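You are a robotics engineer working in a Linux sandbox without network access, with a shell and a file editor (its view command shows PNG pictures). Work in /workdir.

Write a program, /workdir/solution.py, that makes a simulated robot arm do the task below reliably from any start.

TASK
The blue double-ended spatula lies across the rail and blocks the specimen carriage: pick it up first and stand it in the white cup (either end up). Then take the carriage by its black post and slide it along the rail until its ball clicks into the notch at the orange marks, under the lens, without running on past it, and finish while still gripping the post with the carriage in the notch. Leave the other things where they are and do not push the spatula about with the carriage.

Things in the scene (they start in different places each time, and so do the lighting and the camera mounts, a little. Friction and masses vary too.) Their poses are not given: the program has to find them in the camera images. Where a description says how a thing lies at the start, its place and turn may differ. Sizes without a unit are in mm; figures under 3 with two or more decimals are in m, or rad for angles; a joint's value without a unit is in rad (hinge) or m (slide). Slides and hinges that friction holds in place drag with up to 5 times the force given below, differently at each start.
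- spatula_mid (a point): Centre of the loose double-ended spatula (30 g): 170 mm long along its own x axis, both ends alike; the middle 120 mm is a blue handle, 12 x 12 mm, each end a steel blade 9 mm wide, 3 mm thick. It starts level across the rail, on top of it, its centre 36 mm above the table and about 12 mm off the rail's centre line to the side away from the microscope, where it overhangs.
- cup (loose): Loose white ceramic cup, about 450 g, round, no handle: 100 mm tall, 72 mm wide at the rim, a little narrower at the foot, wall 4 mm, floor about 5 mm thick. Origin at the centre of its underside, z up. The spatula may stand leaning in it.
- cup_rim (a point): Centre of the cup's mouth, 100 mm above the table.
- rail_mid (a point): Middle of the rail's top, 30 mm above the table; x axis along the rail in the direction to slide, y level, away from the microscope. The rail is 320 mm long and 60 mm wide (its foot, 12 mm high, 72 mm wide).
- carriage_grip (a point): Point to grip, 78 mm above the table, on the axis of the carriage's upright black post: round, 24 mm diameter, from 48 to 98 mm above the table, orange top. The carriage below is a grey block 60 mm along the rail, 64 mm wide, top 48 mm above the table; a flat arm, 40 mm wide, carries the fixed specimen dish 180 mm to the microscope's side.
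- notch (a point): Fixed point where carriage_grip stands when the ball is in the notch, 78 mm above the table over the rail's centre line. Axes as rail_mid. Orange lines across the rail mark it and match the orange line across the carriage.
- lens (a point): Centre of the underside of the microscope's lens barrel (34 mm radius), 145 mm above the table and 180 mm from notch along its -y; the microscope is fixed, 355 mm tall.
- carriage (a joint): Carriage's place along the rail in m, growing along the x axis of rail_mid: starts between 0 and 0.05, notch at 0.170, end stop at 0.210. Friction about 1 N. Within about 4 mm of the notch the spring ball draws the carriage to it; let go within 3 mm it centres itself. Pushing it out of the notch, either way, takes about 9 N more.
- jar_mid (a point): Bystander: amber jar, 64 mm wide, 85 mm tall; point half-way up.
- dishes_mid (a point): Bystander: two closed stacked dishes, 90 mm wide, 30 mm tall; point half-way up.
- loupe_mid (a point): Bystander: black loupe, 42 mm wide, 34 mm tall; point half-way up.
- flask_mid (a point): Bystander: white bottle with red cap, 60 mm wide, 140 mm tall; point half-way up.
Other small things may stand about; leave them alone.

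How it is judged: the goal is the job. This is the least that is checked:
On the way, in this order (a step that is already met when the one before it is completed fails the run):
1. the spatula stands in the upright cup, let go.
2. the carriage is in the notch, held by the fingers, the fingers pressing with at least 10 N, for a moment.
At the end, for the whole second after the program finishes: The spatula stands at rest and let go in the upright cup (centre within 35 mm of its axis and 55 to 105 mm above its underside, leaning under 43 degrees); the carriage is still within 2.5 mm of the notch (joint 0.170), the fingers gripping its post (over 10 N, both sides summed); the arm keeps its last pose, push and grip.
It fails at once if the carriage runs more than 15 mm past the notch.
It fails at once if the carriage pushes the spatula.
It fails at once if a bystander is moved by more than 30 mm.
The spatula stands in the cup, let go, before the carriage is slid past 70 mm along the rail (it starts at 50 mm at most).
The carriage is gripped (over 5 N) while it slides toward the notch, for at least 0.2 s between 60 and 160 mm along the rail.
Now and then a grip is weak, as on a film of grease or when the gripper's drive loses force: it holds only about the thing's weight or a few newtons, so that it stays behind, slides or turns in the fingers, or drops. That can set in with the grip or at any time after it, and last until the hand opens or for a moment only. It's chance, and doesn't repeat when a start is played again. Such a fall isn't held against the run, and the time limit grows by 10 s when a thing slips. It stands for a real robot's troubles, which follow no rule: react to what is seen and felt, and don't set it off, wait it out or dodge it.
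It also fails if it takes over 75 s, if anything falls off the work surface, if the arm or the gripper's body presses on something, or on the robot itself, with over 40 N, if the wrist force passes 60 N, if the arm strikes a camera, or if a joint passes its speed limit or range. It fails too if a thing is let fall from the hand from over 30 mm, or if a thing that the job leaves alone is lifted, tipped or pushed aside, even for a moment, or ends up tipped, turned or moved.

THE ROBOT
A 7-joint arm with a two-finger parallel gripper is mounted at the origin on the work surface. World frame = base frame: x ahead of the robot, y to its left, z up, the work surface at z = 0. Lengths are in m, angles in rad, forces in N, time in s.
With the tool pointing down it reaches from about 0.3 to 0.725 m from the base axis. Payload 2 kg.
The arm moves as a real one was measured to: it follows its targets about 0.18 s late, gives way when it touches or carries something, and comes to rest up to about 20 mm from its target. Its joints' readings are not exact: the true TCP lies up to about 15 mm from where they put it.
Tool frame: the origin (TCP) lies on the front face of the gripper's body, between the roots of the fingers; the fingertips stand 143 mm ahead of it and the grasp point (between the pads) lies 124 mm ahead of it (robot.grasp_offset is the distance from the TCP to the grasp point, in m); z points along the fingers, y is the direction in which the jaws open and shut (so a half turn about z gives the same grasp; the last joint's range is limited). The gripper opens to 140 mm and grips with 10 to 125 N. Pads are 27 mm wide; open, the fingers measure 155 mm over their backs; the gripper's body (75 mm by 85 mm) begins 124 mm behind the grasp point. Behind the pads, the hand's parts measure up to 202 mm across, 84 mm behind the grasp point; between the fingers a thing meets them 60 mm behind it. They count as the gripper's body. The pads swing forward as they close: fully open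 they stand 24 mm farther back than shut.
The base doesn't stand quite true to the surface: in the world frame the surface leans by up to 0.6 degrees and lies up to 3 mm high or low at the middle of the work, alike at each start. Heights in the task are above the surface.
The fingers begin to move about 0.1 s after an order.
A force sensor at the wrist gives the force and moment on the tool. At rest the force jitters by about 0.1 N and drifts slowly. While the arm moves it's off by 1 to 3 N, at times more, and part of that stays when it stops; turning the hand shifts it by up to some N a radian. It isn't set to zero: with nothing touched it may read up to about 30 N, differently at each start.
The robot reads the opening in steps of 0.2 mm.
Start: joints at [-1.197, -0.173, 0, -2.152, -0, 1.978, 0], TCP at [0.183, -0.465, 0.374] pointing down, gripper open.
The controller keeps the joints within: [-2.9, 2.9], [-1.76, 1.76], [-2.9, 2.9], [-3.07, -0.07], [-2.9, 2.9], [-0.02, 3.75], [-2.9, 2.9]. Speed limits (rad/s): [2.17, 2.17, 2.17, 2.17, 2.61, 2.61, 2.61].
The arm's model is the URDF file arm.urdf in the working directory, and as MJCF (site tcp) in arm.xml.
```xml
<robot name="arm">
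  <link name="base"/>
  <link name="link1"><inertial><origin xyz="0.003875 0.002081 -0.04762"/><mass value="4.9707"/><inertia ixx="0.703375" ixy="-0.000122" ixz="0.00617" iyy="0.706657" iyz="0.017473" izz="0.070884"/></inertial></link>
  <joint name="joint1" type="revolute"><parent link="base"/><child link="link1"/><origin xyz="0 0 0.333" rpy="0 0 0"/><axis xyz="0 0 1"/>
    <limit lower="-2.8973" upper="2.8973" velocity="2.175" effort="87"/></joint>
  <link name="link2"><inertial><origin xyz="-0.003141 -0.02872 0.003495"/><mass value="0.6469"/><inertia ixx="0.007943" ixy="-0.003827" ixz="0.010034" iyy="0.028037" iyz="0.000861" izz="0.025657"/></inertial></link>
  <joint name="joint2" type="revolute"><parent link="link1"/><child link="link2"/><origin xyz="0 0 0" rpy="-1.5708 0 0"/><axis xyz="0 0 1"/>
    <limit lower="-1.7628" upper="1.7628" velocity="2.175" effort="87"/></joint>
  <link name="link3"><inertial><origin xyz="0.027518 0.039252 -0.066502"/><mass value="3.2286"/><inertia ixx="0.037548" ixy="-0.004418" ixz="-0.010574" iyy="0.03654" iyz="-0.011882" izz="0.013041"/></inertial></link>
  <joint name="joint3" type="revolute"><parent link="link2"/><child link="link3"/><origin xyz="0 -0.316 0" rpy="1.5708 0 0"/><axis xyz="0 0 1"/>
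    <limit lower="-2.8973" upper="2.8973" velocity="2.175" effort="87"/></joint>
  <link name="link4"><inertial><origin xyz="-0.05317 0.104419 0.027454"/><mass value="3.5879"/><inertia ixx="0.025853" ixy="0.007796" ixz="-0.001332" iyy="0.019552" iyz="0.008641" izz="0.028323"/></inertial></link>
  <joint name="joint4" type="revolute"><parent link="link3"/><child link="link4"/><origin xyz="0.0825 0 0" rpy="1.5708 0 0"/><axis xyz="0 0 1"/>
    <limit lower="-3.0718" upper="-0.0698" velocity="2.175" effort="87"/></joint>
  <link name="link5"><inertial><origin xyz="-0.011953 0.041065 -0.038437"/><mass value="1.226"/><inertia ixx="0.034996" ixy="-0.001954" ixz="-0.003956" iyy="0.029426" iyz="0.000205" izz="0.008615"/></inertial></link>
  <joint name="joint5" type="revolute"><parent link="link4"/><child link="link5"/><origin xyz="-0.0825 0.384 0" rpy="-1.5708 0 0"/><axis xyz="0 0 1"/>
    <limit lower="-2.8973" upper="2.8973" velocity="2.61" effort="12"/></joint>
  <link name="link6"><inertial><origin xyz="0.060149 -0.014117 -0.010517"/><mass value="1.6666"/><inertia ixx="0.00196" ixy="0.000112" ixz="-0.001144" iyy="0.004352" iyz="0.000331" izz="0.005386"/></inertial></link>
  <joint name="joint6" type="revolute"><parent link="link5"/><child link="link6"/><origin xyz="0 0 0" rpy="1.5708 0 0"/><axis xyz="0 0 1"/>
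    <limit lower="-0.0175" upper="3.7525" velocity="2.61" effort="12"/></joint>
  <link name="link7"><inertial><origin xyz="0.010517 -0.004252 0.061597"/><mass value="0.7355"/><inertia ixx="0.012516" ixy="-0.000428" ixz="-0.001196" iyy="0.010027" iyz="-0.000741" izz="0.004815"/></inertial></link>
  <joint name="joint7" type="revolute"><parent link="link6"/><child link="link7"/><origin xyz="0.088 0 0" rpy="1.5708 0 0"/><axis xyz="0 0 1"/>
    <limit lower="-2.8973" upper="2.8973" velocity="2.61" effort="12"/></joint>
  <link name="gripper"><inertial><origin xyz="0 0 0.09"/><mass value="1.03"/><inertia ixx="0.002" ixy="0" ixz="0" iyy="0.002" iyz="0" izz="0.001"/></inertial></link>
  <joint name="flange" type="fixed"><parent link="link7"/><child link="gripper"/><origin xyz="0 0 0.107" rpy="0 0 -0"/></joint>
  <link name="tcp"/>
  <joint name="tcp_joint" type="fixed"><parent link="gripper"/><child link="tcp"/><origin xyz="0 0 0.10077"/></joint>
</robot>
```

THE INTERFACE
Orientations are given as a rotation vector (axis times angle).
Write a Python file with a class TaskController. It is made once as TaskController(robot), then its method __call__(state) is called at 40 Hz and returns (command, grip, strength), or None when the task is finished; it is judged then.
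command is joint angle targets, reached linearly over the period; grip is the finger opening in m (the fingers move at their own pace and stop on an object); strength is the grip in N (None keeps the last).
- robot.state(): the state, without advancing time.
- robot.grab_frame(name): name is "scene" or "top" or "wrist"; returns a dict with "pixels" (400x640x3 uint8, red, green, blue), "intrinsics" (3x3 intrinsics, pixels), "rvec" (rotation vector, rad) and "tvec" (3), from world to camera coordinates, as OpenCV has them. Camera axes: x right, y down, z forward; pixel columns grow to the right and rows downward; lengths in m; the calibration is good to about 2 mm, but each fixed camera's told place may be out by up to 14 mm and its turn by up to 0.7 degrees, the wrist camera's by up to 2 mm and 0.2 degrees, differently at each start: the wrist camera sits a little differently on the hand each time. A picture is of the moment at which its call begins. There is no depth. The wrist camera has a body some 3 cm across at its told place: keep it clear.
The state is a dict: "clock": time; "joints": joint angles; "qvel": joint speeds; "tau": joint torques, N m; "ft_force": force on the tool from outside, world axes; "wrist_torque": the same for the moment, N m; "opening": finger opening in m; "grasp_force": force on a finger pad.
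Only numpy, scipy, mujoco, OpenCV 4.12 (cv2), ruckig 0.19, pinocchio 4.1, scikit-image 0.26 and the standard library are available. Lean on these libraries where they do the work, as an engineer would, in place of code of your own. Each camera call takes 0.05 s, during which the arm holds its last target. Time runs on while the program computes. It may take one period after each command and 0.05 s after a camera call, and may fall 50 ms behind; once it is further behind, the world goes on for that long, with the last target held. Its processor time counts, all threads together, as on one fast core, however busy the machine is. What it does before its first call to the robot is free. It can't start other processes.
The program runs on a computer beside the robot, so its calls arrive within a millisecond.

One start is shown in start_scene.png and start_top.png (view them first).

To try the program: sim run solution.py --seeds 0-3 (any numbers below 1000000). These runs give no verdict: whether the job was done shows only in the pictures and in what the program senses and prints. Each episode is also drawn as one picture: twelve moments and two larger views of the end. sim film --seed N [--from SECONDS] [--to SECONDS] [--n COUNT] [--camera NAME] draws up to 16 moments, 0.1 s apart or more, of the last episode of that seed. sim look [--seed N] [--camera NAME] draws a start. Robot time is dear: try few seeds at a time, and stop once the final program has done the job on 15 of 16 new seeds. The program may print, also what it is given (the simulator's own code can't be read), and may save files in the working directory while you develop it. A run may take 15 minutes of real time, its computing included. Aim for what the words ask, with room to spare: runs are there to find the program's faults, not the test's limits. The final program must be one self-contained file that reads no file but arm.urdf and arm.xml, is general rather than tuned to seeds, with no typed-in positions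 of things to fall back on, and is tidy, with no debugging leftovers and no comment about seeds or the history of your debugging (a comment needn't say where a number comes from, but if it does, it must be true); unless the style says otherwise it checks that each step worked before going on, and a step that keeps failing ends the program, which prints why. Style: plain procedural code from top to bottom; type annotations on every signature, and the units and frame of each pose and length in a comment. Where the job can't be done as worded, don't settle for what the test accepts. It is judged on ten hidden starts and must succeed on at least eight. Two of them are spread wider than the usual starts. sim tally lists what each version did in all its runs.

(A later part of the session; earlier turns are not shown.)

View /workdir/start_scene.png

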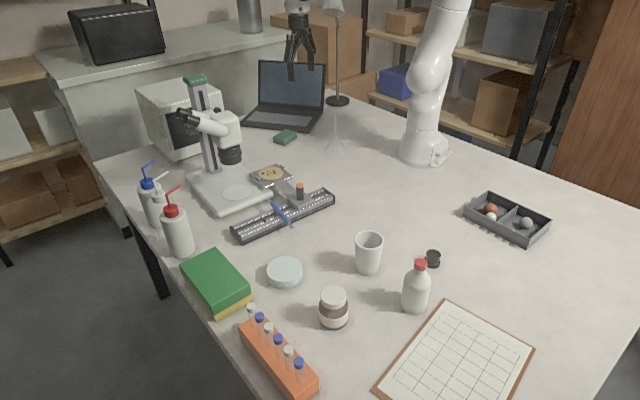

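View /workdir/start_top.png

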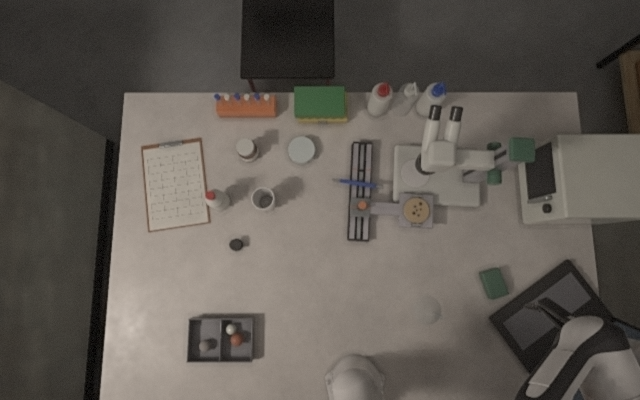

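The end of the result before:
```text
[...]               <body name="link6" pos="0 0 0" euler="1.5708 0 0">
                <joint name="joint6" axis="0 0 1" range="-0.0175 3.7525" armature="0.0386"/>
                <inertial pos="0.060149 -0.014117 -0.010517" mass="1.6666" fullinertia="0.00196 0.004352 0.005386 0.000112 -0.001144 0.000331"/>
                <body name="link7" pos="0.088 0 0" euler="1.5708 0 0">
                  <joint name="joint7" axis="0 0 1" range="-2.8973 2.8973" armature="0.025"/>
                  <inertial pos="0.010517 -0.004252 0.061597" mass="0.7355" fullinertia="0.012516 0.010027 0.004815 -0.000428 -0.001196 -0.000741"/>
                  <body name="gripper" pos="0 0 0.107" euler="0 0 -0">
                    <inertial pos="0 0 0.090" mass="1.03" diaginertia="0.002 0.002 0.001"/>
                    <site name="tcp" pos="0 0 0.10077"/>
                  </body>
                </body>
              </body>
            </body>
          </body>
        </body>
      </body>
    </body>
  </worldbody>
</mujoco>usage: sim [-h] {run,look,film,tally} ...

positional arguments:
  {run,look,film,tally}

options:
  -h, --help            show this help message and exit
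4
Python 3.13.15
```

```bash
cd /workdir; for c in run look film tally; do sim $c --help; done; ls pics; sim tally; sim look --seed 1; ls pics
```

```text
usage: sim run [-h] [--seeds SEEDS] [--film] program

positional arguments:
  program

options:
  -h, --help     show this help message and exit
  --seeds SEEDS
  --film
usage: sim look [-h] [--seed SEED] [--camera CAMERA]

options:
  -h, --help       show this help message and exit
  --seed SEED
  --camera CAMERA
usage: sim film [-h] [--seed SEED] [--from START] [--to STOP] [--n N]
                [--camera CAMERA]

options:
  -h, --help       show this help message and exit
  --seed SEED
  --from START
  --to STOP
  --n N
  --camera CAMERA
usage: sim tally [-h] [program]

positional arguments:
  program

options:
  -h, --help  show this help message and exit
no runs yet
picture: /workdir/pics/look_1.png
look_1.png
```

```bash
cd /workdir; for s in 2 3 4 5 6 7; do sim look --seed $s; done; sim look --seed 1 --camera wrist;  sim look --seed 1 --camera top; ls pics; python -c "
import cv2,glob
for f in glob.glob('pics/*'): print(f,cv2.imread(f).shape)"
```

View /workdir/pics/look_2.png

```text
picture: /workdir/pics/look_2.png
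picture: /workdir/pics/look_3.png
picture: /workdir/pics/look_4.png
picture: /workdir/pics/look_5.png
picture: /workdir/pics/look_6.png
picture: /workdir/pics/look_7.png
picture: /workdir/pics/look_8.png
picture: /workdir/pics/look_9.png
look_1.png
look_2.png
look_3.png
look_4.png
look_5.png
look_6.png
look_7.png
look_8.png
look_9.png
pics/look_5.png (400, 640, 3)
pics/look_8.png (400, 640, 3)
pics/look_9.png (400, 640, 3)
pics/look_4.png (400, 640, 3)
pics/look_3.png (400, 640, 3)
pics/look_6.png (400, 640, 3)
pics/look_7.png (400, 640, 3)
pics/look_1.png (400, 640, 3)
pics/look_2.png (400, 640, 3)
```

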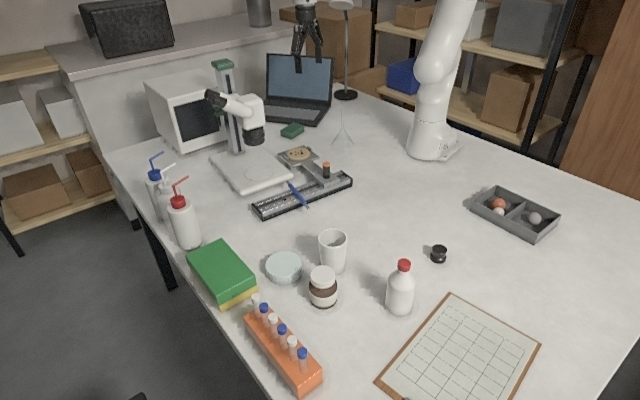

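```bash
cd /workdir; for s in 2 3 4 5 6 7 8 9 10 11 12; do sim look --seed $s --camera top; done >/dev/null; python -c "
import cv2,numpy as np
im=[cv2.imread(f'pics/look_{i}.png')[60:340,150:550] for i in range(9,21)]
cv2.imwrite('m.png',np.vstack([np.hstack(im[i*4:i*4+4]) for i in range(3)]))"
```

View /workdir/m.png

View /workdir/pics/look_8.png

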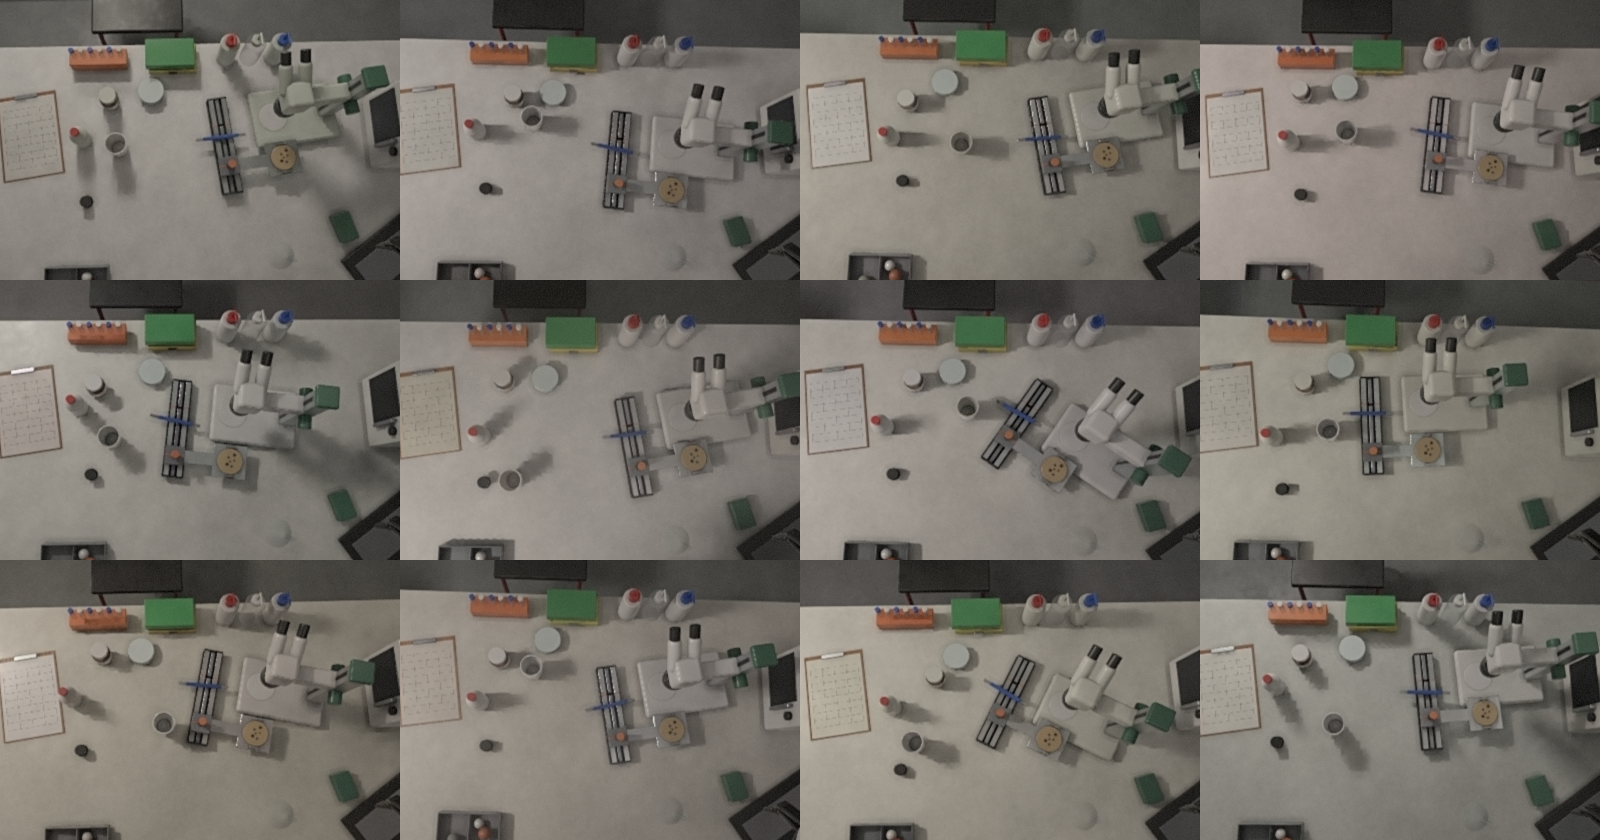

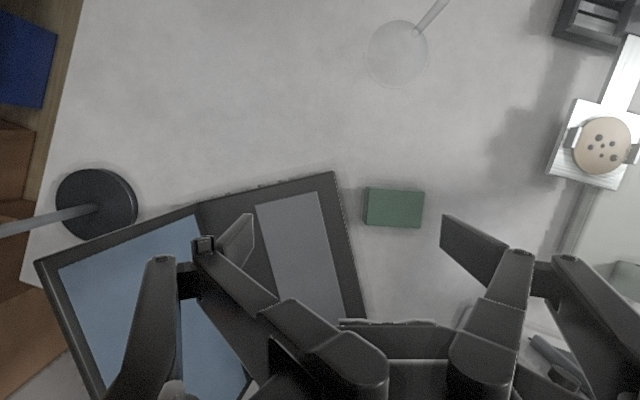

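```bash
cd /workdir; mkdir -p dev data; cat > dev/probe.py <<'E'
import numpy as np, mujoco, cv2, pickle, time, os
from scipy.spatial.transform import Rotation as Rot
M=mujoco.MjModel.from_xml_path('arm.xml'); D=mujoco.MjData(M)
def fk(q):
    D.qpos[:]=q; mujoco.mj_kinematics(M,D); mujoco.mj_comPos(M,D)
    return D.site_xpos[0].copy(), D.site_xmat[0].reshape(3,3).copy()
def ik(p,R,q):
    q=q.copy()
    for i in range(100):
        pp,RR=fk(q); e=np.r_[p-pp,Rot.from_matrix(R@RR.T).as_rotvec()]
        J=np.zeros((6,7)); mujoco.mj_jacSite(M,D,J[:3],J[3:],0)
        dq=J.T@np.linalg.solve(J@J.T+1e-4*np.eye(6),e); q+=dq*min(1,0.2/(abs(dq).max()+1e-9))
    return q
def down(yaw): return Rot.from_euler('z',yaw).as_matrix()@np.diag([1.,-1,-1])
class TaskController:
    def __init__(s,robot): s.r=robot; s.g=s.run(); s.log=[]; s.fr=[]
    def __call__(s,st):
        s.st=st
        try: c=next(s.g)
        except StopIteration:
            pickle.dump((s.log,s.fr),open(f'data/probe{len(os.listdir("data"))}.pkl','wb')); return None
        s.log.append((st,c[0].copy())); return c
    def snap(s,n):
        f=s.r.grab_frame(n); st=s.r.state(); s.fr.append((n,f,st))
        Rc=Rot.from_rotvec(f['rvec']).as_matrix().T; pc=-Rc@f['tvec']
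        p,R=fk(st['joints'])
        np.set_printoptions(precision=4,suppress=True)
        if n=='wrist': print(n,R.T@(pc-p),(R.T@Rc).ravel(),'tcp',p)
        else: print(n,pc,Rc.ravel(),f['intrinsics'].ravel())
    def go(s,q1,T,g=0.14):
        q0=s.q.copy(); n=int(T*40)
        for i in range(1,n+1):
            u=i/n; s.q=q0+(q1-q0)*(10*u**3-15*u**4+6*u**5); yield s.q,g,40
        for i in range(30): yield s.q,g,40
        print('err',s.st['joints']-s.q,fk(s.st['joints'])[0]-fk(s.q)[0],s.st['ft_force'])
    def run(s):
        s.q=np.array(s.st['joints']); print(s.st, fk(s.q))
        for n in('top','scene','wrist'): s.snap(n)
        print(s.fr[-1][1]['intrinsics'])
        p,R=fk(s.q)
        yield from s.go(ik(np.array([.18,-.40,.55]),R,s.q),1.2)
        yield from s.go(ik(np.array([.42,.05,.55]),down(0),s.q),2)
        for n in('top','scene','wrist'): s.snap(n)
        yield from s.go(ik(np.array([.48,.05,.55]),down(np.pi/2),s.q),2,0.06)
        s.snap('wrist')
        yield from s.go(ik(np.array([.48,.05,.55]),down(-np.pi/2),s.q),3,0.012)
        s.snap('wrist')
E
sim run dev/probe.py --seeds 1
```

```text
seed 1: ran (12.9 s)
  peaks (forces smoothed over 0.04 s; joint_speed as a share of its limit): {'wrist_N': 1.67, 'joint_speed': 0.72}
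  printed:
    {'clock': 0.0, 'joints': array([-1.19699644e+00, -1.66479259e-01,  3.90387721e-06, -2.15102661e+00,
            4.75441599e-06,  1.97849272e+00, -8.76314219e-06]), 'qvel': array([-0.00130543,  0.00019354,  0.00161915,  0.00153288,  0.00101567,
            0.00121838,  0.00061607]), 'tau': array([ 1.81463900e-02, -2.68694960e+01, -1.52508389e-01,  2.43443212e+01,
            6.48309807e-01,  2.64915994e+00, -8.98533628e-02]), 'ft_force': array([ 0.67736751, -4.3817319 , -1.97935895]), 'wrist_torque': array([ 0.01246313, -0.01133813,  0.00822574]), 'grasp_force': 0.0, 'opening': 0.139895} (array([ 0.18276677, -0.46593798,  0.37115593]), array([[ 3.65159998e-01, -9.30942175e-01, -2.20069209e-03],
           [-9.30925087e-01, -3.65166629e-01,  5.64049631e-03],
           [-6.05459521e-03, -1.10041487e-05, -9.99981671e-01]]))
    top [0.3506 0.1375 1.2467] [-0.0196 -0.9821  0.1873 -0.9998  0.0204  0.0024 -0.0062 -0.1872 -0.9823] [368.153    0.     317.7272   0.     368.153  198.0347   0.       0.
       1.    ]
    scene [1.0732 0.7484 0.6854] [-0.7727  0.3814 -0.5074  0.6347  0.47   -0.6134  0.0045 -0.796  -0.6053] [387.4405   0.     321.6213   0.     387.4405 203.8836   0.       0.
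       1.    ]
    wrist [-0.0652  0.0229 -0.0806] [ 0.0002  0.9802  0.1982 -1.      0.0002 -0.     -0.     -0.1982  0.9802] tcp [ 0.1828 -0.4659  0.3712]
    [[278.1285   0.     316.7885]
     [  0.     278.1285 195.9209]
     [  0.       0.       1.    ]]
    err [-0.003  -0.0023 -0.0019 -0.0176 -0.0087  0.0276 -0.0242] [-0.0024 -0.0047 -0.0048] [ 0.8295 -4.3128 -1.5863]
    err [ 0.0062  0.0222  0.0051  0.0089 -0.0194  0.017   0.0209] [ 0.0072 -0.0019 -0.0016] [ 1.3368 -2.7792 -2.0877]
    top [0.3506 0.1375 1.2467] [-0.0196 -0.9821  0.1873 -0.9998  0.0204  0.0024 -0.0062 -0.1872 -0.9823] [368.153    0.     317.7272   0.     368.153  198.0347   0.       0.
       1.    ]
    scene [1.0732 0.7484 0.6854] [-0.7727  0.3814 -0.5074  0.6347  0.47   -0.6134  0.0045 -0.796  -0.6053] [387.4405   0.     321.6213   0.     387.4405 203.8836   0.       0.
       1.    ]
    wrist [-0.0652  0.0229 -0.0806] [ 0.0002  0.9802  0.1982 -1.      0.0002  0.     -0.     -0.1982  0.9802] tcp [0.4272 0.0481 0.5483]
    err [-0.0155 -0.0046  0.0114 -0.0161  0.0142 -0.0067  0.0104] [-0.0035  0.001  -0.0069] [-0.6164 -2.2181 -1.7793]
    wrist [-0.0652  0.0229 -0.0806] [ 0.0002  0.9802  0.1981 -1.      0.0002  0.     -0.     -0.1981  0.9802] tcp [0.4765 0.051  0.5431]
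    err [ 0.0256  0.0227 -0.0129 -0.0064 -0.0238  0.0178 -0.0149] [ 0.0042 -0.0039 -0.0057] [ 0.5736 -4.369  -1.9758]
    wrist [-0.0652  0.0229 -0.0806] [ 0.0002  0.9802  0.1982 -1.      0.0002 -0.     -0.0001 -0.1982  0.9802] tcp [0.4842 0.0461 0.5443]
seed 1 drawn, picture: /workdir/pics/film_1_1.png
1 run
```

```bash
cd /workdir; python -c "
import pickle,cv2,numpy as np
log,fr=pickle.load(open('data/probe0.pkl','rb'))
im=[f[1]['pixels'][:,:,::-1] for f in fr[4:]]
cv2.imwrite('m.png',cv2.resize(np.vstack([np.hstack(im[:2]),np.hstack(im[2:4])]),None,fx=1.4,fy=1.4,interpolation=cv2.INTER_CUBIC))
print(fr[0][1].keys())
"; python -c "import matplotlib; print(matplotlib.__version__)"
```

View /workdir/m.png

View /workdir/pics/film_1_1.png

```text
dict_keys(['pixels', 'intrinsics', 'rvec', 'tvec'])
Traceback (most recent call last):
  File "<string>", line 1, in <module>
    import matplotlib; print(matplotlib.__version__)
    ^^^^^^^^^^^^^^^^^
ModuleNotFoundError: No module named 'matplotlib'
```

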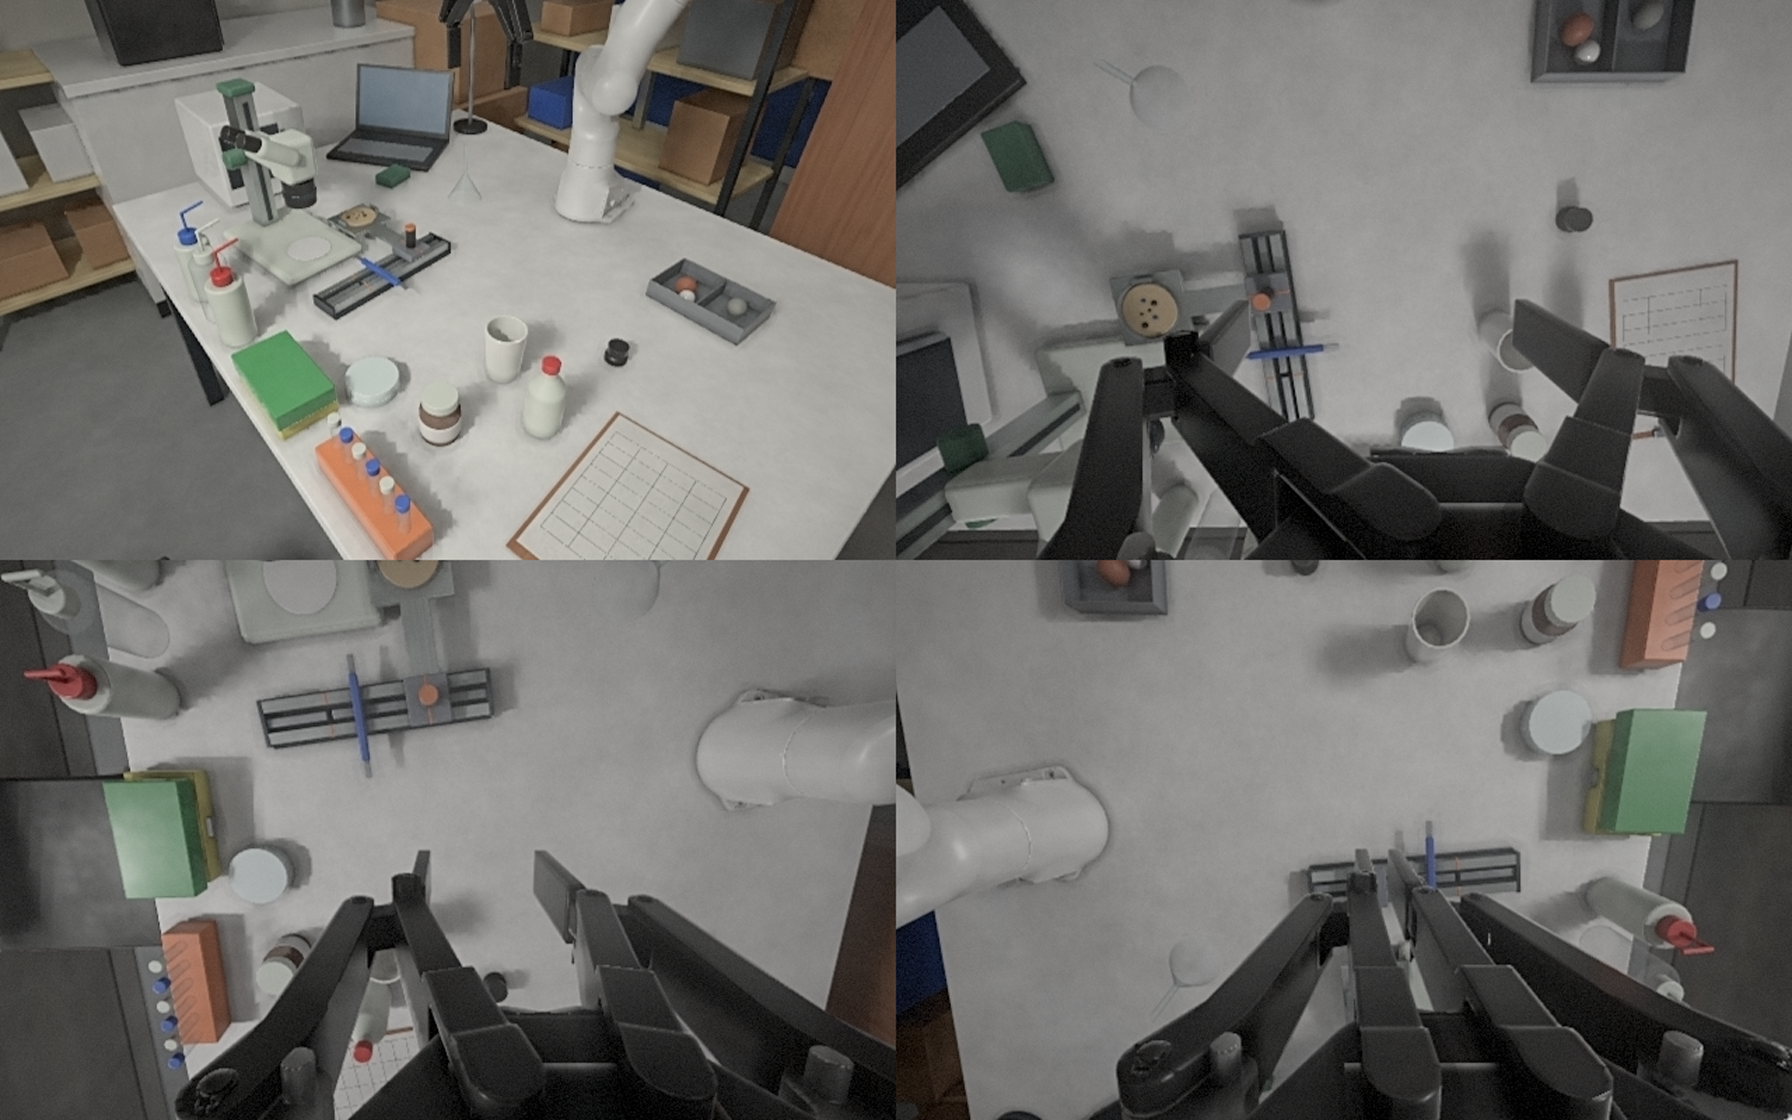

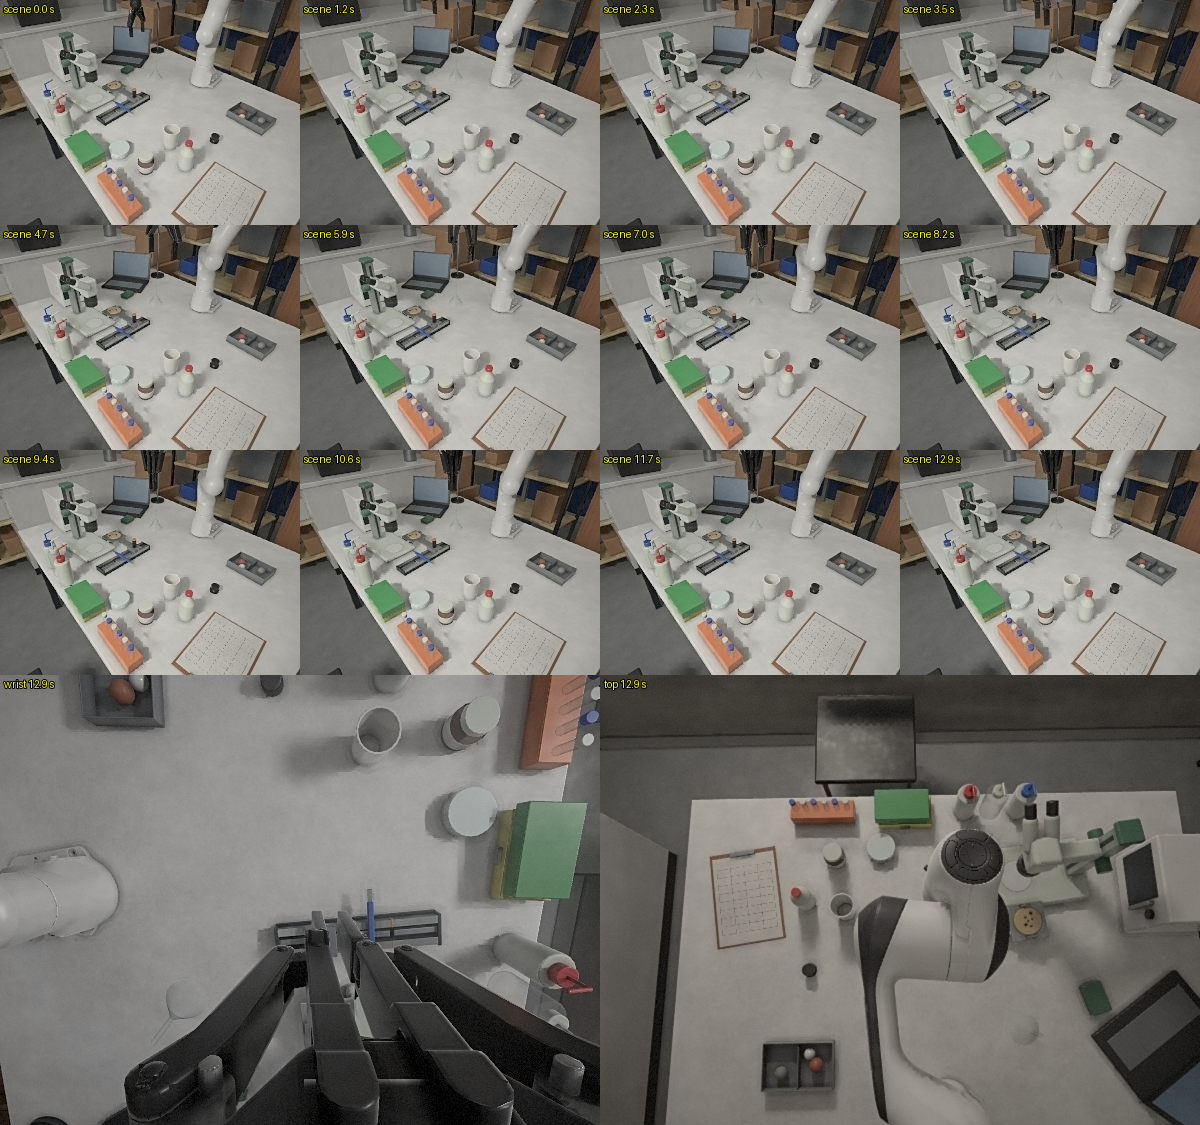

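```bash
cd /workdir; cat > dev/plot.py <<'E'
import cv2,numpy as np
def plot(panels,path,W=1400,H=150):
    out=[]
    cols=[(200,0,0),(0,140,0),(0,0,220),(0,0,0),(200,0,200),(0,160,200),(160,160,0)]
    for name,t,ys in panels:
        im=np.full((H,W,3),255,np.uint8); ys=np.atleast_2d(ys); lo,hi=np.nanmin(ys),np.nanmax(ys)+1e-9
        X=lambda t_:(40+(t_-t[0])/(t[-1]-t[0])*(W-50))
        Y=lambda y:(H-8-(y-lo)/(hi-lo)*(H-16))
        for s in range(int(np.ceil(t[0])),int(t[-1])+1):
            cv2.line(im,(int(X(s)),0),(int(X(s)),H),(230,230,230)); cv2.putText(im,str(s),(int(X(s)),H-2),0,.35,(120,120,120))
        if lo<0<hi: cv2.line(im,(0,int(Y(0))),(W,int(Y(0))),(190,190,190))
        for y,c in zip(ys,cols): cv2.polylines(im,[np.c_[X(t),Y(y)].astype(np.int32)],False,c,1,cv2.LINE_AA)
        cv2.putText(im,f'{name} [{lo:.4f},{hi:.4f}]',(2,12),0,.45,(0,0,0)); im[-1]=0; out.append(im)
    cv2.imwrite(path,np.vstack(out))
E
cat > dev/a.py <<'E'
import pickle,numpy as np,sys
sys.path.insert(0,'dev'); from plot import plot
from probe import *
log,fr=pickle.load(open('data/probe0.pkl','rb'))
t=np.array([l[0]['clock'] for l in log]); q=np.array([l[0]['joints'] for l in log]); c=np.array([l[1] for l in log]); v=np.array([l[0]['qvel'] for l in log]);tau=np.array([l[0]['tau'] for l in log])
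f=np.array([l[0]['ft_force'] for l in log])
plot([(f'j{i+1}',t,[c[:,i]-q[:,i],v[:,i]*.18]) for i in range(7)]+[('f',t,f.T)],'m.png')
# regress: friction torque from the DROID-like law
Kq=np.array([40,30,50,25,35,25,10.]);Kd=np.array([4,6,5,5,3,2,1.])
np.set_printoptions(precision=3,suppress=True,linewidth=150)
for k in [79,189,299,len(t)-1]:
    fk(q[k]); mujoco.mj_forward(M,D); g=D.qfrc_bias.copy()
    J=np.zeros((6,7)); mujoco.mj_jacSite(M,D,J[:3],J[3:],0)
    e=c[k]-q[k]
    print(t[k],'e',e,'\n  tau-g',tau[k]-g,'\n  K e',Kq*e+J.T@(np.array([400,400,400,15,15,15])*(J@e)))
print(q[-5:],np.std(q[-8:],0),np.std(tau[-8:],0))
E
python dev/a.py
```

View /workdir/m.png

```text
2.125 e [ 0.003  0.002  0.002  0.018  0.009 -0.028  0.024] 
  tau-g [ 0.443 -1.112  0.44   1.15   0.581 -0.868  0.435] 
  K e [ 0.564 -0.873  0.582  1.013  0.763 -0.976  0.529]
5.025 e [-0.006 -0.022 -0.005 -0.009  0.019 -0.017 -0.021] 
  tau-g [ 0.227 -1.56  -0.14   0.073  0.874 -0.816 -0.445] 
  K e [ 0.339 -1.282 -0.007 -0.197  0.893 -1.072 -0.354]
7.825 e [ 0.016  0.005 -0.011  0.016 -0.014  0.007 -0.01 ] 
  tau-g [ 0.912 -1.261 -0.371  2.007 -0.598  0.715 -0.445] 
  K e [ 0.598 -0.976 -0.761  2.134 -0.711  0.995 -0.344]
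11.525 e [-0.026 -0.023  0.013  0.006  0.024 -0.018  0.015] 
  tau-g [-0.6   -2.081  0.773  1.295  1.059 -0.481  0.438] 
  K e [-0.598 -1.768  0.705  1.125  1.164 -0.598  0.532]
[[-0.879 -0.316  0.8   -1.739  0.221  1.515  1.454]
 [-0.879 -0.316  0.801 -1.739  0.221  1.515  1.454]
 [-0.879 -0.316  0.8   -1.739  0.221  1.515  1.454]
 [-0.879 -0.316  0.801 -1.739  0.221  1.515  1.454]
 [-0.879 -0.316  0.801 -1.739  0.221  1.515  1.454]] [0. 0. 0. 0. 0. 0. 0.] [0.004 0.004 0.004 0.005 0.004 0.004 0.004]
```

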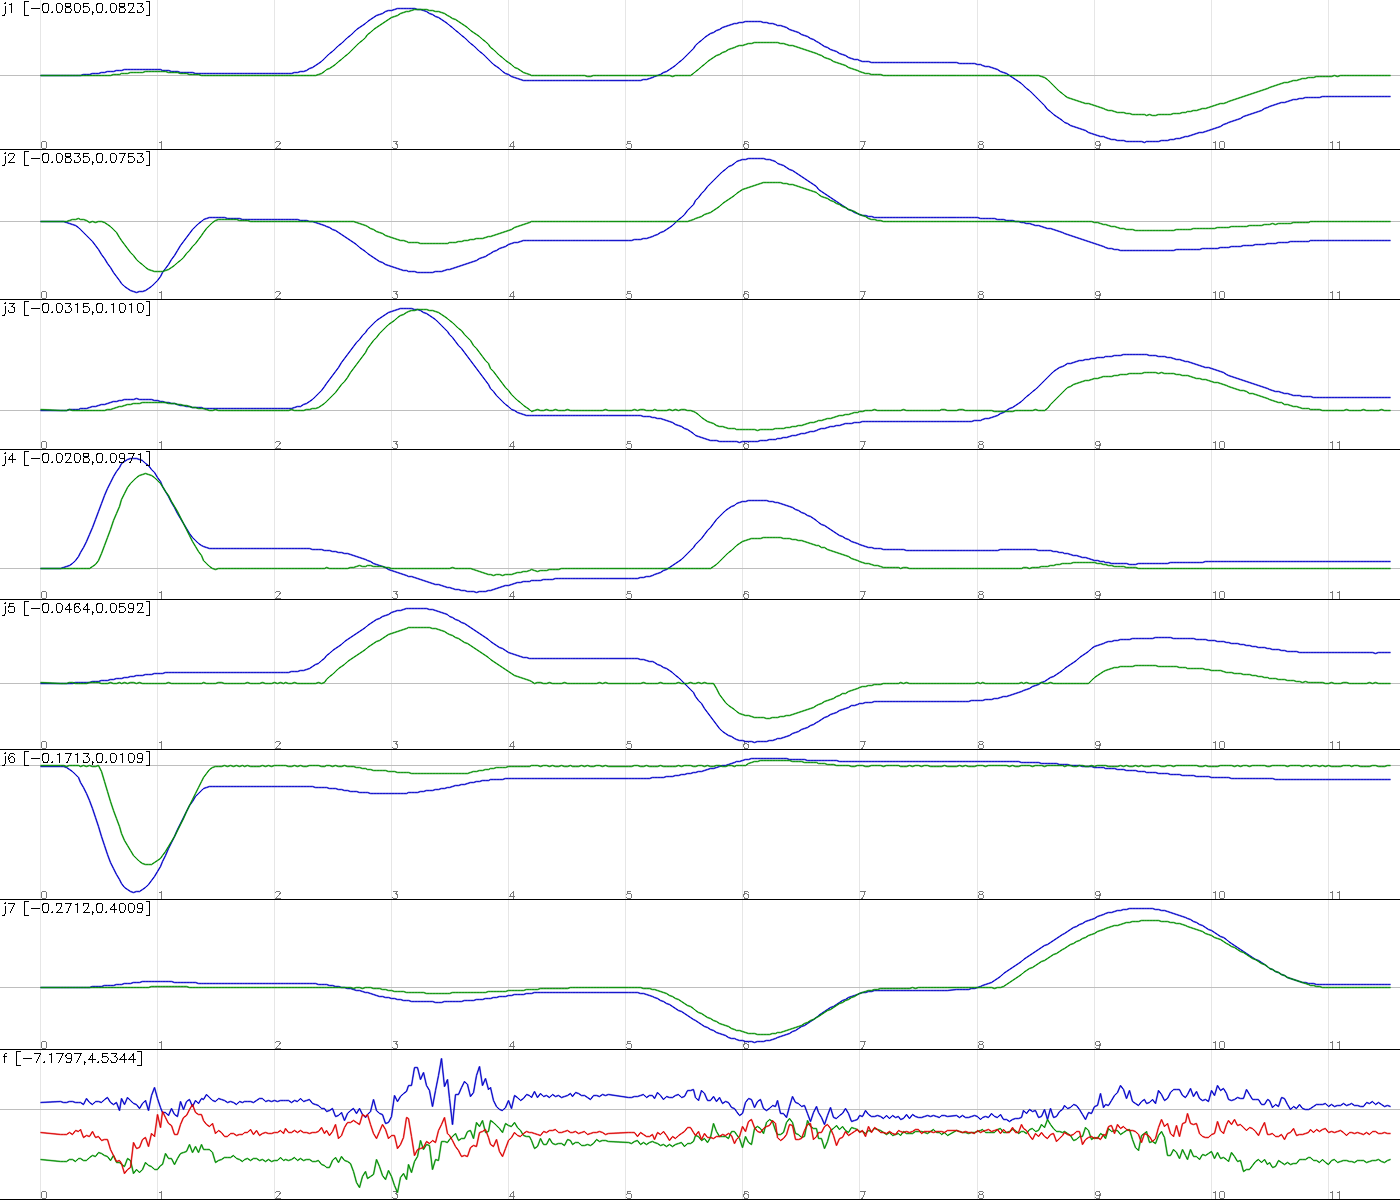

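```bash
cd /workdir; cat > dev/fit.py <<'E'
import pickle,numpy as np,sys
sys.path.insert(0,'dev')
from probe import *
np.set_printoptions(precision=3,suppress=True,linewidth=150)
log,fr=pickle.load(open('data/probe0.pkl','rb'))
t=np.array([l[0]['clock'] for l in log]); q=np.array([l[0]['joints'] for l in log]); c=np.array([l[1] for l in log]); v=np.array([l[0]['qvel'] for l in log]);tau=np.array([l[0]['tau'] for l in log])
for dl in (1,1.5,2,2.5,3):
    A=[];b=[]
    for k in range(4,len(t)):
        fk(q[k]); D.qvel[:]=v[k]; mujoco.mj_forward(M,D); g=D.qfrc_bias.copy()
        J=np.zeros((6,7)); mujoco.mj_jacSite(M,D,J[:3],J[3:],0)
        i=int(dl); e=c[k-i]*(1-dl+i)+c[k-i-1]*(dl-i)-q[k]
        P=J[:3].T@J[:3];Q=J[3:].T@J[3:]
        A.append(np.c_[np.diag(e),P@e,Q@e,-np.diag(v[k]),-P@v[k],-Q@v[k],np.eye(7)]); b.append(tau[k]-g)
    A=np.vstack(A);b=np.hstack(b); x=np.linalg.lstsq(A,b,rcond=None)[0]
    print(dl,np.std(A@x-b),x[:7],x[7:9],x[9:16],x[16:18],x[18:])
a=np.gradient(v,t,axis=0); R=[]
for k in range(len(t)):
    D.qpos[:]=q[k];D.qvel[:]=v[k];D.qacc[:]=a[k]; mujoco.mj_inverse(M,D); R.append(tau[k]-D.qfrc_inverse)
R=np.array(R)
for j in range(7):
    m=abs(v[:,j])>.02; print(j,np.linalg.lstsq(np.c_[np.sign(v[m,j]),v[m,j],np.ones(m.sum())],R[m,j],rcond=None)[0])
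E
python dev/fit.py
```

```text
1 0.2117633442668138 [37.849 30.517 40.809 20.05  35.835 20.096  8.247] [211.543   8.741] [6.195 6.249 6.583 3.744 6.242 2.713 1.115] [28.941  1.751] [ 0.15  -0.787  0.093  0.588  0.007  0.007 -0.089]
1.5 0.18699514390898492 [39.057 31.079 42.84  19.389 35.422 19.348  8.854] [235.74   10.293] [6.05  6.356 6.461 3.688 5.743 2.396 1.136] [30.1    1.917] [ 0.142 -0.711  0.096  0.536  0.    -0.01  -0.092]
2 0.16091498705860727 [40.275 31.708 45.011 18.274 34.786 17.895  9.376] [264.542  11.992] [5.879 6.523 6.295 3.61  5.189 1.976 1.132] [31.38   2.067] [ 0.132 -0.623  0.099  0.477 -0.007 -0.036 -0.095]
2.5 0.1402399292412051 [41.369 32.505 46.879 17.02  34.104 16.01   9.695] [294.006  13.456] [5.641 6.733 6.015 3.52  4.618 1.507 1.082] [32.057  2.137] [ 0.12  -0.532  0.1    0.418 -0.014 -0.064 -0.097]
3 0.1258037455460879 [42.526 33.436 48.587 15.384 33.307 13.508  9.829] [328.205  14.773] [5.377 7.033 5.652 3.441 4.021 0.987 0.999] [32.629  2.148] [ 0.105 -0.429  0.098  0.353 -0.021 -0.098 -0.099]
0 [0.665 0.934 0.123]
1 [ 0.522  2.038 -1.856]
2 [0.551 0.947 0.118]
3 [0.947 0.06  1.007]
4 [0.752 0.143 0.181]
5 [ 0.818 -0.017 -0.067]
6 [ 0.454  0.05  -0.007]
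```

```bash
cd /workdir; sed -i 's/for dl in (1,1.5,2,2.5,3)/for dl in (3,3.25,3.5,3.75,4,4.5,5)/; s/range(4,len(t))/range(7,len(t))/' dev/fit.py; python dev/fit.py | head -7
```

```text
3 0.12476325895355063 [42.469 33.422 48.722 15.265 33.308 13.523  9.803] [327.357  14.806] [5.371 7.023 5.666 3.428 4.017 0.99  0.997] [32.544  2.151] [ 0.106 -0.434  0.099  0.36  -0.021 -0.099 -0.099]
3.25 0.12304525818831927 [42.986 33.961 49.309 14.531 32.966 12.3    9.794] [343.344  15.259] [5.208 7.175 5.431 3.394 3.728 0.75  0.941] [32.39   2.117] [ 0.098 -0.386  0.097  0.329 -0.024 -0.114 -0.099]
3.5 0.12456346037416476 [43.526 34.538 49.797 13.738 32.616 10.992  9.744] [360.192  15.635] [5.037 7.347 5.173 3.366 3.437 0.512 0.881] [32.144  2.066] [ 0.09  -0.335  0.095  0.298 -0.027 -0.13  -0.099]
3.75 0.12977773253399685 [44.094 35.159 50.161 12.894 32.265  9.62   9.655] [377.806  15.917] [4.858 7.54  4.891 3.346 3.145 0.28  0.815] [31.779  2.   ] [ 0.08  -0.283  0.091  0.265 -0.029 -0.147 -0.099]
4 0.13887604768666095 [44.695 35.825 50.372 12.014 31.92   8.212  9.53 ] [396.025  16.088] [4.67  7.755 4.587 3.336 2.853 0.059 0.745] [31.268  1.917] [ 0.07  -0.229  0.087  0.233 -0.032 -0.162 -0.099]
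4.5 0.16195047202855362 [45.695 37.174 50.29  10.626 31.4    5.907  9.27 ] [426.692  16.09 ] [ 4.224  8.1    3.916  3.317  2.302 -0.284  0.604] [29.086  1.711] [ 0.052 -0.139  0.079  0.179 -0.036 -0.187 -0.098]
5 0.19378999362082083 [46.77  38.595 49.663  9.25  30.941  3.78   8.985] [456.853  15.711] [ 3.738  8.461  3.197  3.322  1.76  -0.555  0.462] [26.146  1.472] [ 0.034 -0.053  0.069  0.128 -0.039 -0.207 -0.097]
```

```bash
cd /workdir; mkdir -p data/top; for s in $(seq 100 139); do f=$(sim look --seed $s --camera top | awk '{print $2}'); mv $f data/top/$s.png; done; ls data/top | wc -l; python -c "
import cv2,numpy as np
im=[cv2.imread(f'data/top/{i}.png')[70:290,170:490] for i in range(100,140)]
cv2.imwrite('m.png',cv2.convertScaleAbs(np.vstack([np.hstack(im[i*5:i*5+5]) for i in range(8)]),alpha=1.4))"
```

View /workdir/m.png

```bash
cd /workdir; cat > dev/tune.py <<'E'
import numpy as np,sys,mujoco,itertools
sys.path.insert(0,'dev')
from probe import fk,ik,down,M,D,Rot
from plot import plot
Kq=np.array([40,30,50,25,35,25,10.]);Kd=np.array([4,6,5,5,3,2,1.]);Kx=np.array([400,400,400,15,15,15.]);Kxd=np.array([37,37,37,2,2,2.])
FR=np.array([.65,.7,.55,.95,.75,.8,.45])
class Arm:
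    def __init__(s,q,rng):
        s.m=mujoco.MjModel.from_xml_path('arm.xml'); s.m.opt.timestep=.001; s.m.opt.gravity[:]=0
        s.m.dof_frictionloss[:]=FR*rng.uniform(.75,1.25,7); s.m.dof_damping[:]=[.9,1.5,.9,.1,.1,0,.05]; s.m.dof_solimp[:,:2]=.9999; s.m.dof_solref[:,0]=.002
        s.d=mujoco.MjData(s.m); s.d.qpos[:]=q; s.h=[q.copy()]*55; s.last=q.copy(); s.bias=np.array([0,1.2,0,-.7,0,0,0])*rng.uniform(0,1.3)
        mujoco.mj_forward(s.m,s.d)
    def step(s,c):
        J=np.zeros((6,7))
        for i in range(25):
            s.h.append(s.last+(c-s.last)*(i+1)/25); e=s.h.pop(0)-s.d.qpos; v=s.d.qvel
            mujoco.mj_jacSite(s.m,s.d,J[:3],J[3:],0)
            s.d.qfrc_applied[:]=Kq*e-Kd*v+J.T@(Kx*(J@e)-Kxd*(J@v))+s.d.qfrc_bias+s.bias
            mujoco.mj_step(s.m,s.d)
        s.last=c.copy()
def pose(p,yaw,tilt):
    R=down(yaw)@Rot.from_euler('y',tilt).as_matrix(); return np.array(p)-.124*R[:,2],R
W=[([.5,0,.25],1.5,0,0),([.52,-.03,.12],1.6,-.4,1.5),([.524,-.028,.118],1.6,-.4,.4),([.524,-.06,.04],1.6,-.4,1.2),([.52,-.06,.28],1.6,-.4,1.2),([.5,.2,.28],.3,.9,2.5),([.505,.196,.28],.3,.9,.4),([.49,.19,.135],.3,.9,1.8)]
q=ik(*pose(*W[0][:3]),np.array([0,-.17,0,-2.15,0,2,-1.5])); Q=[q]*20; ends=[]
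for a,b in zip(W,W[1:]):
    n=int(b[3]*40)
    for i in range(1,n+1):
        u=i/n;u=10*u**3-15*u**4+6*u**5
        q=ik(*pose(np.array(a[0])*(1-u)+np.array(b[0])*u,a[1]*(1-u)+b[1]*u,a[2]*(1-u)+b[2]*u),q); Q.append(q)
    Q+= [q]*20; ends.append(len(Q)-1)
Q=np.array(Q)
def gp(q): p,R=fk(q); return p+.124*R[:,2]
def run(kf,e0,ki,kp,v0,seed,lag=3,ma=1):
    arm=Arm(Q[0],np.random.default_rng(seed)); I=np.zeros(7); E=[]; Mm=np.zeros((7,7));C=[]
    for k in range(len(Q)):
        r=Q[k]; v=(r-Q[max(k-1,0)])*40; a=(r-2*Q[max(k-1,0)]+Q[max(k-2,0)])*1600; e=Q[max(k-lag-1,0)]-arm.d.qpos
        E.append(gp(arm.d.qpos)-gp(Q[max(k-lag-1,0)]))
        fk(r); J=np.zeros((6,7)); mujoco.mj_jacSite(M,D,J[:3],J[3:],0); mujoco.mj_crb(M,D); Ma=np.zeros(7); mujoco.mj_mulM(M,D,Ma,a)
        K=np.diag(Kq)+J.T@(Kx[:,None]*J); B=np.diag(Kd)+J.T@(Kxd[:,None]*J)
        I+=ki*np.clip(e,-.01,.01)/40
        c=Q[max(k-1,0)]+I+kp*e+np.linalg.solve(K,B@v+ma*Ma+kf*FR*np.clip(v/v0+e/e0,-1,1))
        arm.step(c);C.append(c-r)
    return np.array(E)*1000,np.array(C)
if __name__=='__main__':
  for P in [(0,1,3,0,1),(.8,.003,2,0,.02),(.8,.003,2,.5,.02),(.8,.003,4,.5,.02),(.8,.0015,3,.5,.01),(.7,.002,3,1,.02),(1,.004,2,.5,.02),(.8,.006,3,.5,.02),(.6,.002,4,.5,.02)]:
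    R=[np.linalg.norm(run(*P,s)[0],axis=1) for s in range(4)]
    print(P,'max %.1f rms %.2f end mean %.2f max %.2f'%(np.max(R),np.sqrt(np.mean(np.square(R))),np.mean([r[ends] for r in R]),np.max([r[ends] for r in R])))
E
python dev/tune.py
```

```text
40
```

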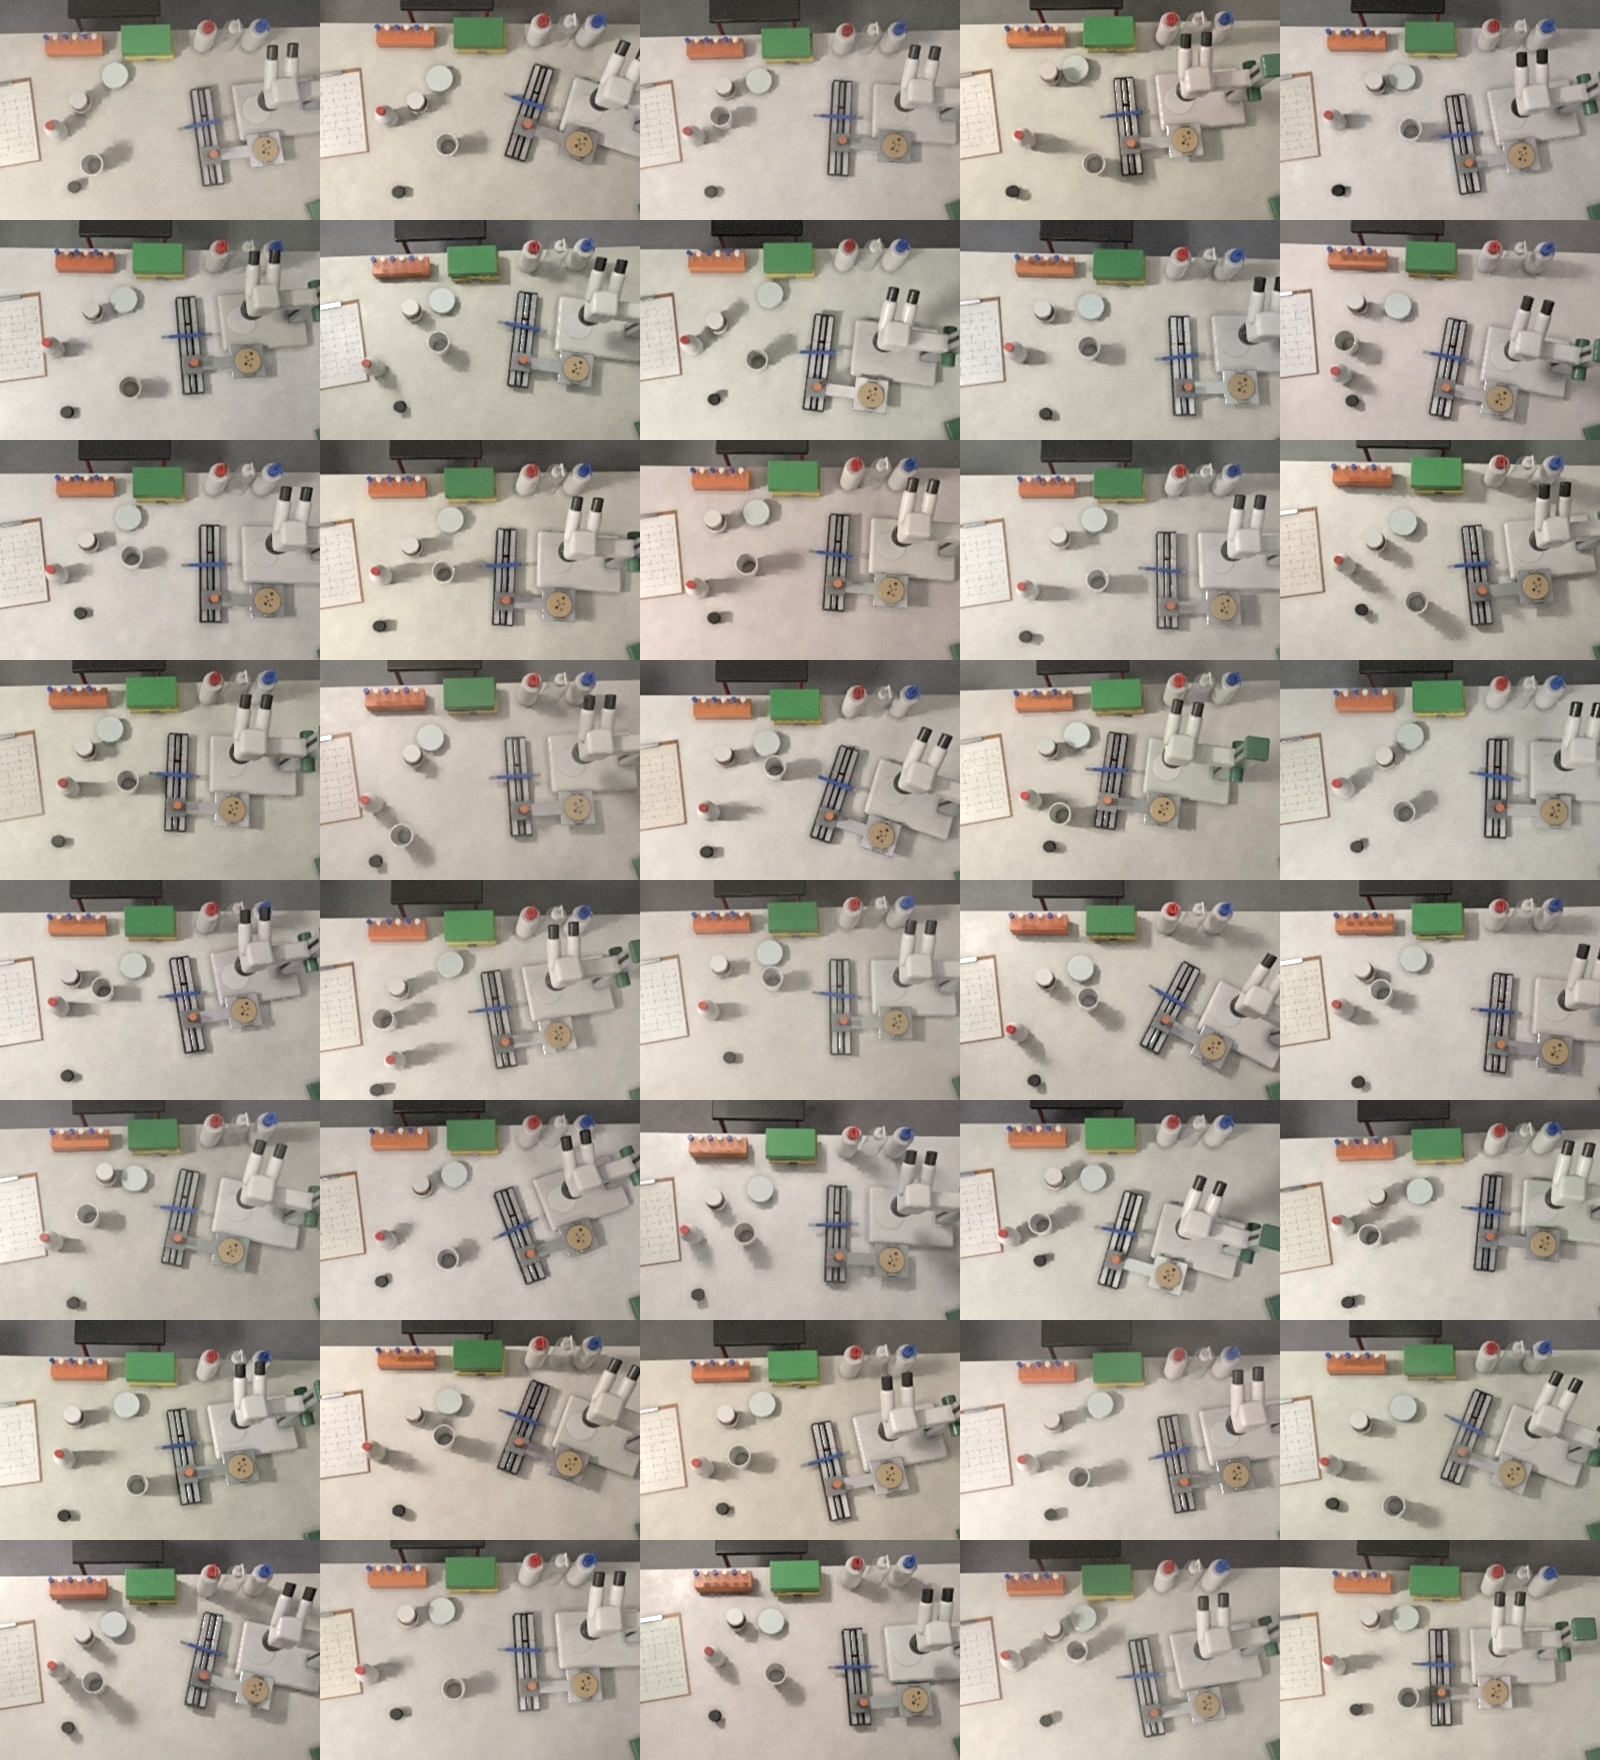

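```text
(0, 1, 3, 0, 1) max 38.3 rms 8.92 end mean 7.99 max 38.29
(0.8, 0.003, 2, 0, 0.02) max 33.1 rms 7.02 end mean 5.64 max 33.08
(0.8, 0.003, 2, 0.5, 0.02) max 27.9 rms 6.16 end mean 4.63 max 27.93
(0.8, 0.003, 4, 0.5, 0.02) max 37.8 rms 7.69 end mean 5.93 max 37.81
(0.8, 0.0015, 3, 0.5, 0.01) max 33.1 rms 6.92 end mean 5.27 max 33.13
(0.7, 0.002, 3, 1, 0.02) max 28.6 rms 6.26 end mean 4.63 max 28.55
(1, 0.004, 2, 0.5, 0.02) max 28.2 rms 6.13 end mean 4.62 max 28.24
(0.8, 0.006, 3, 0.5, 0.02) max 33.1 rms 6.94 end mean 5.43 max 33.14
(0.6, 0.002, 4, 0.5, 0.02) max 37.4 rms 7.75 end mean 6.08 max 37.42
```

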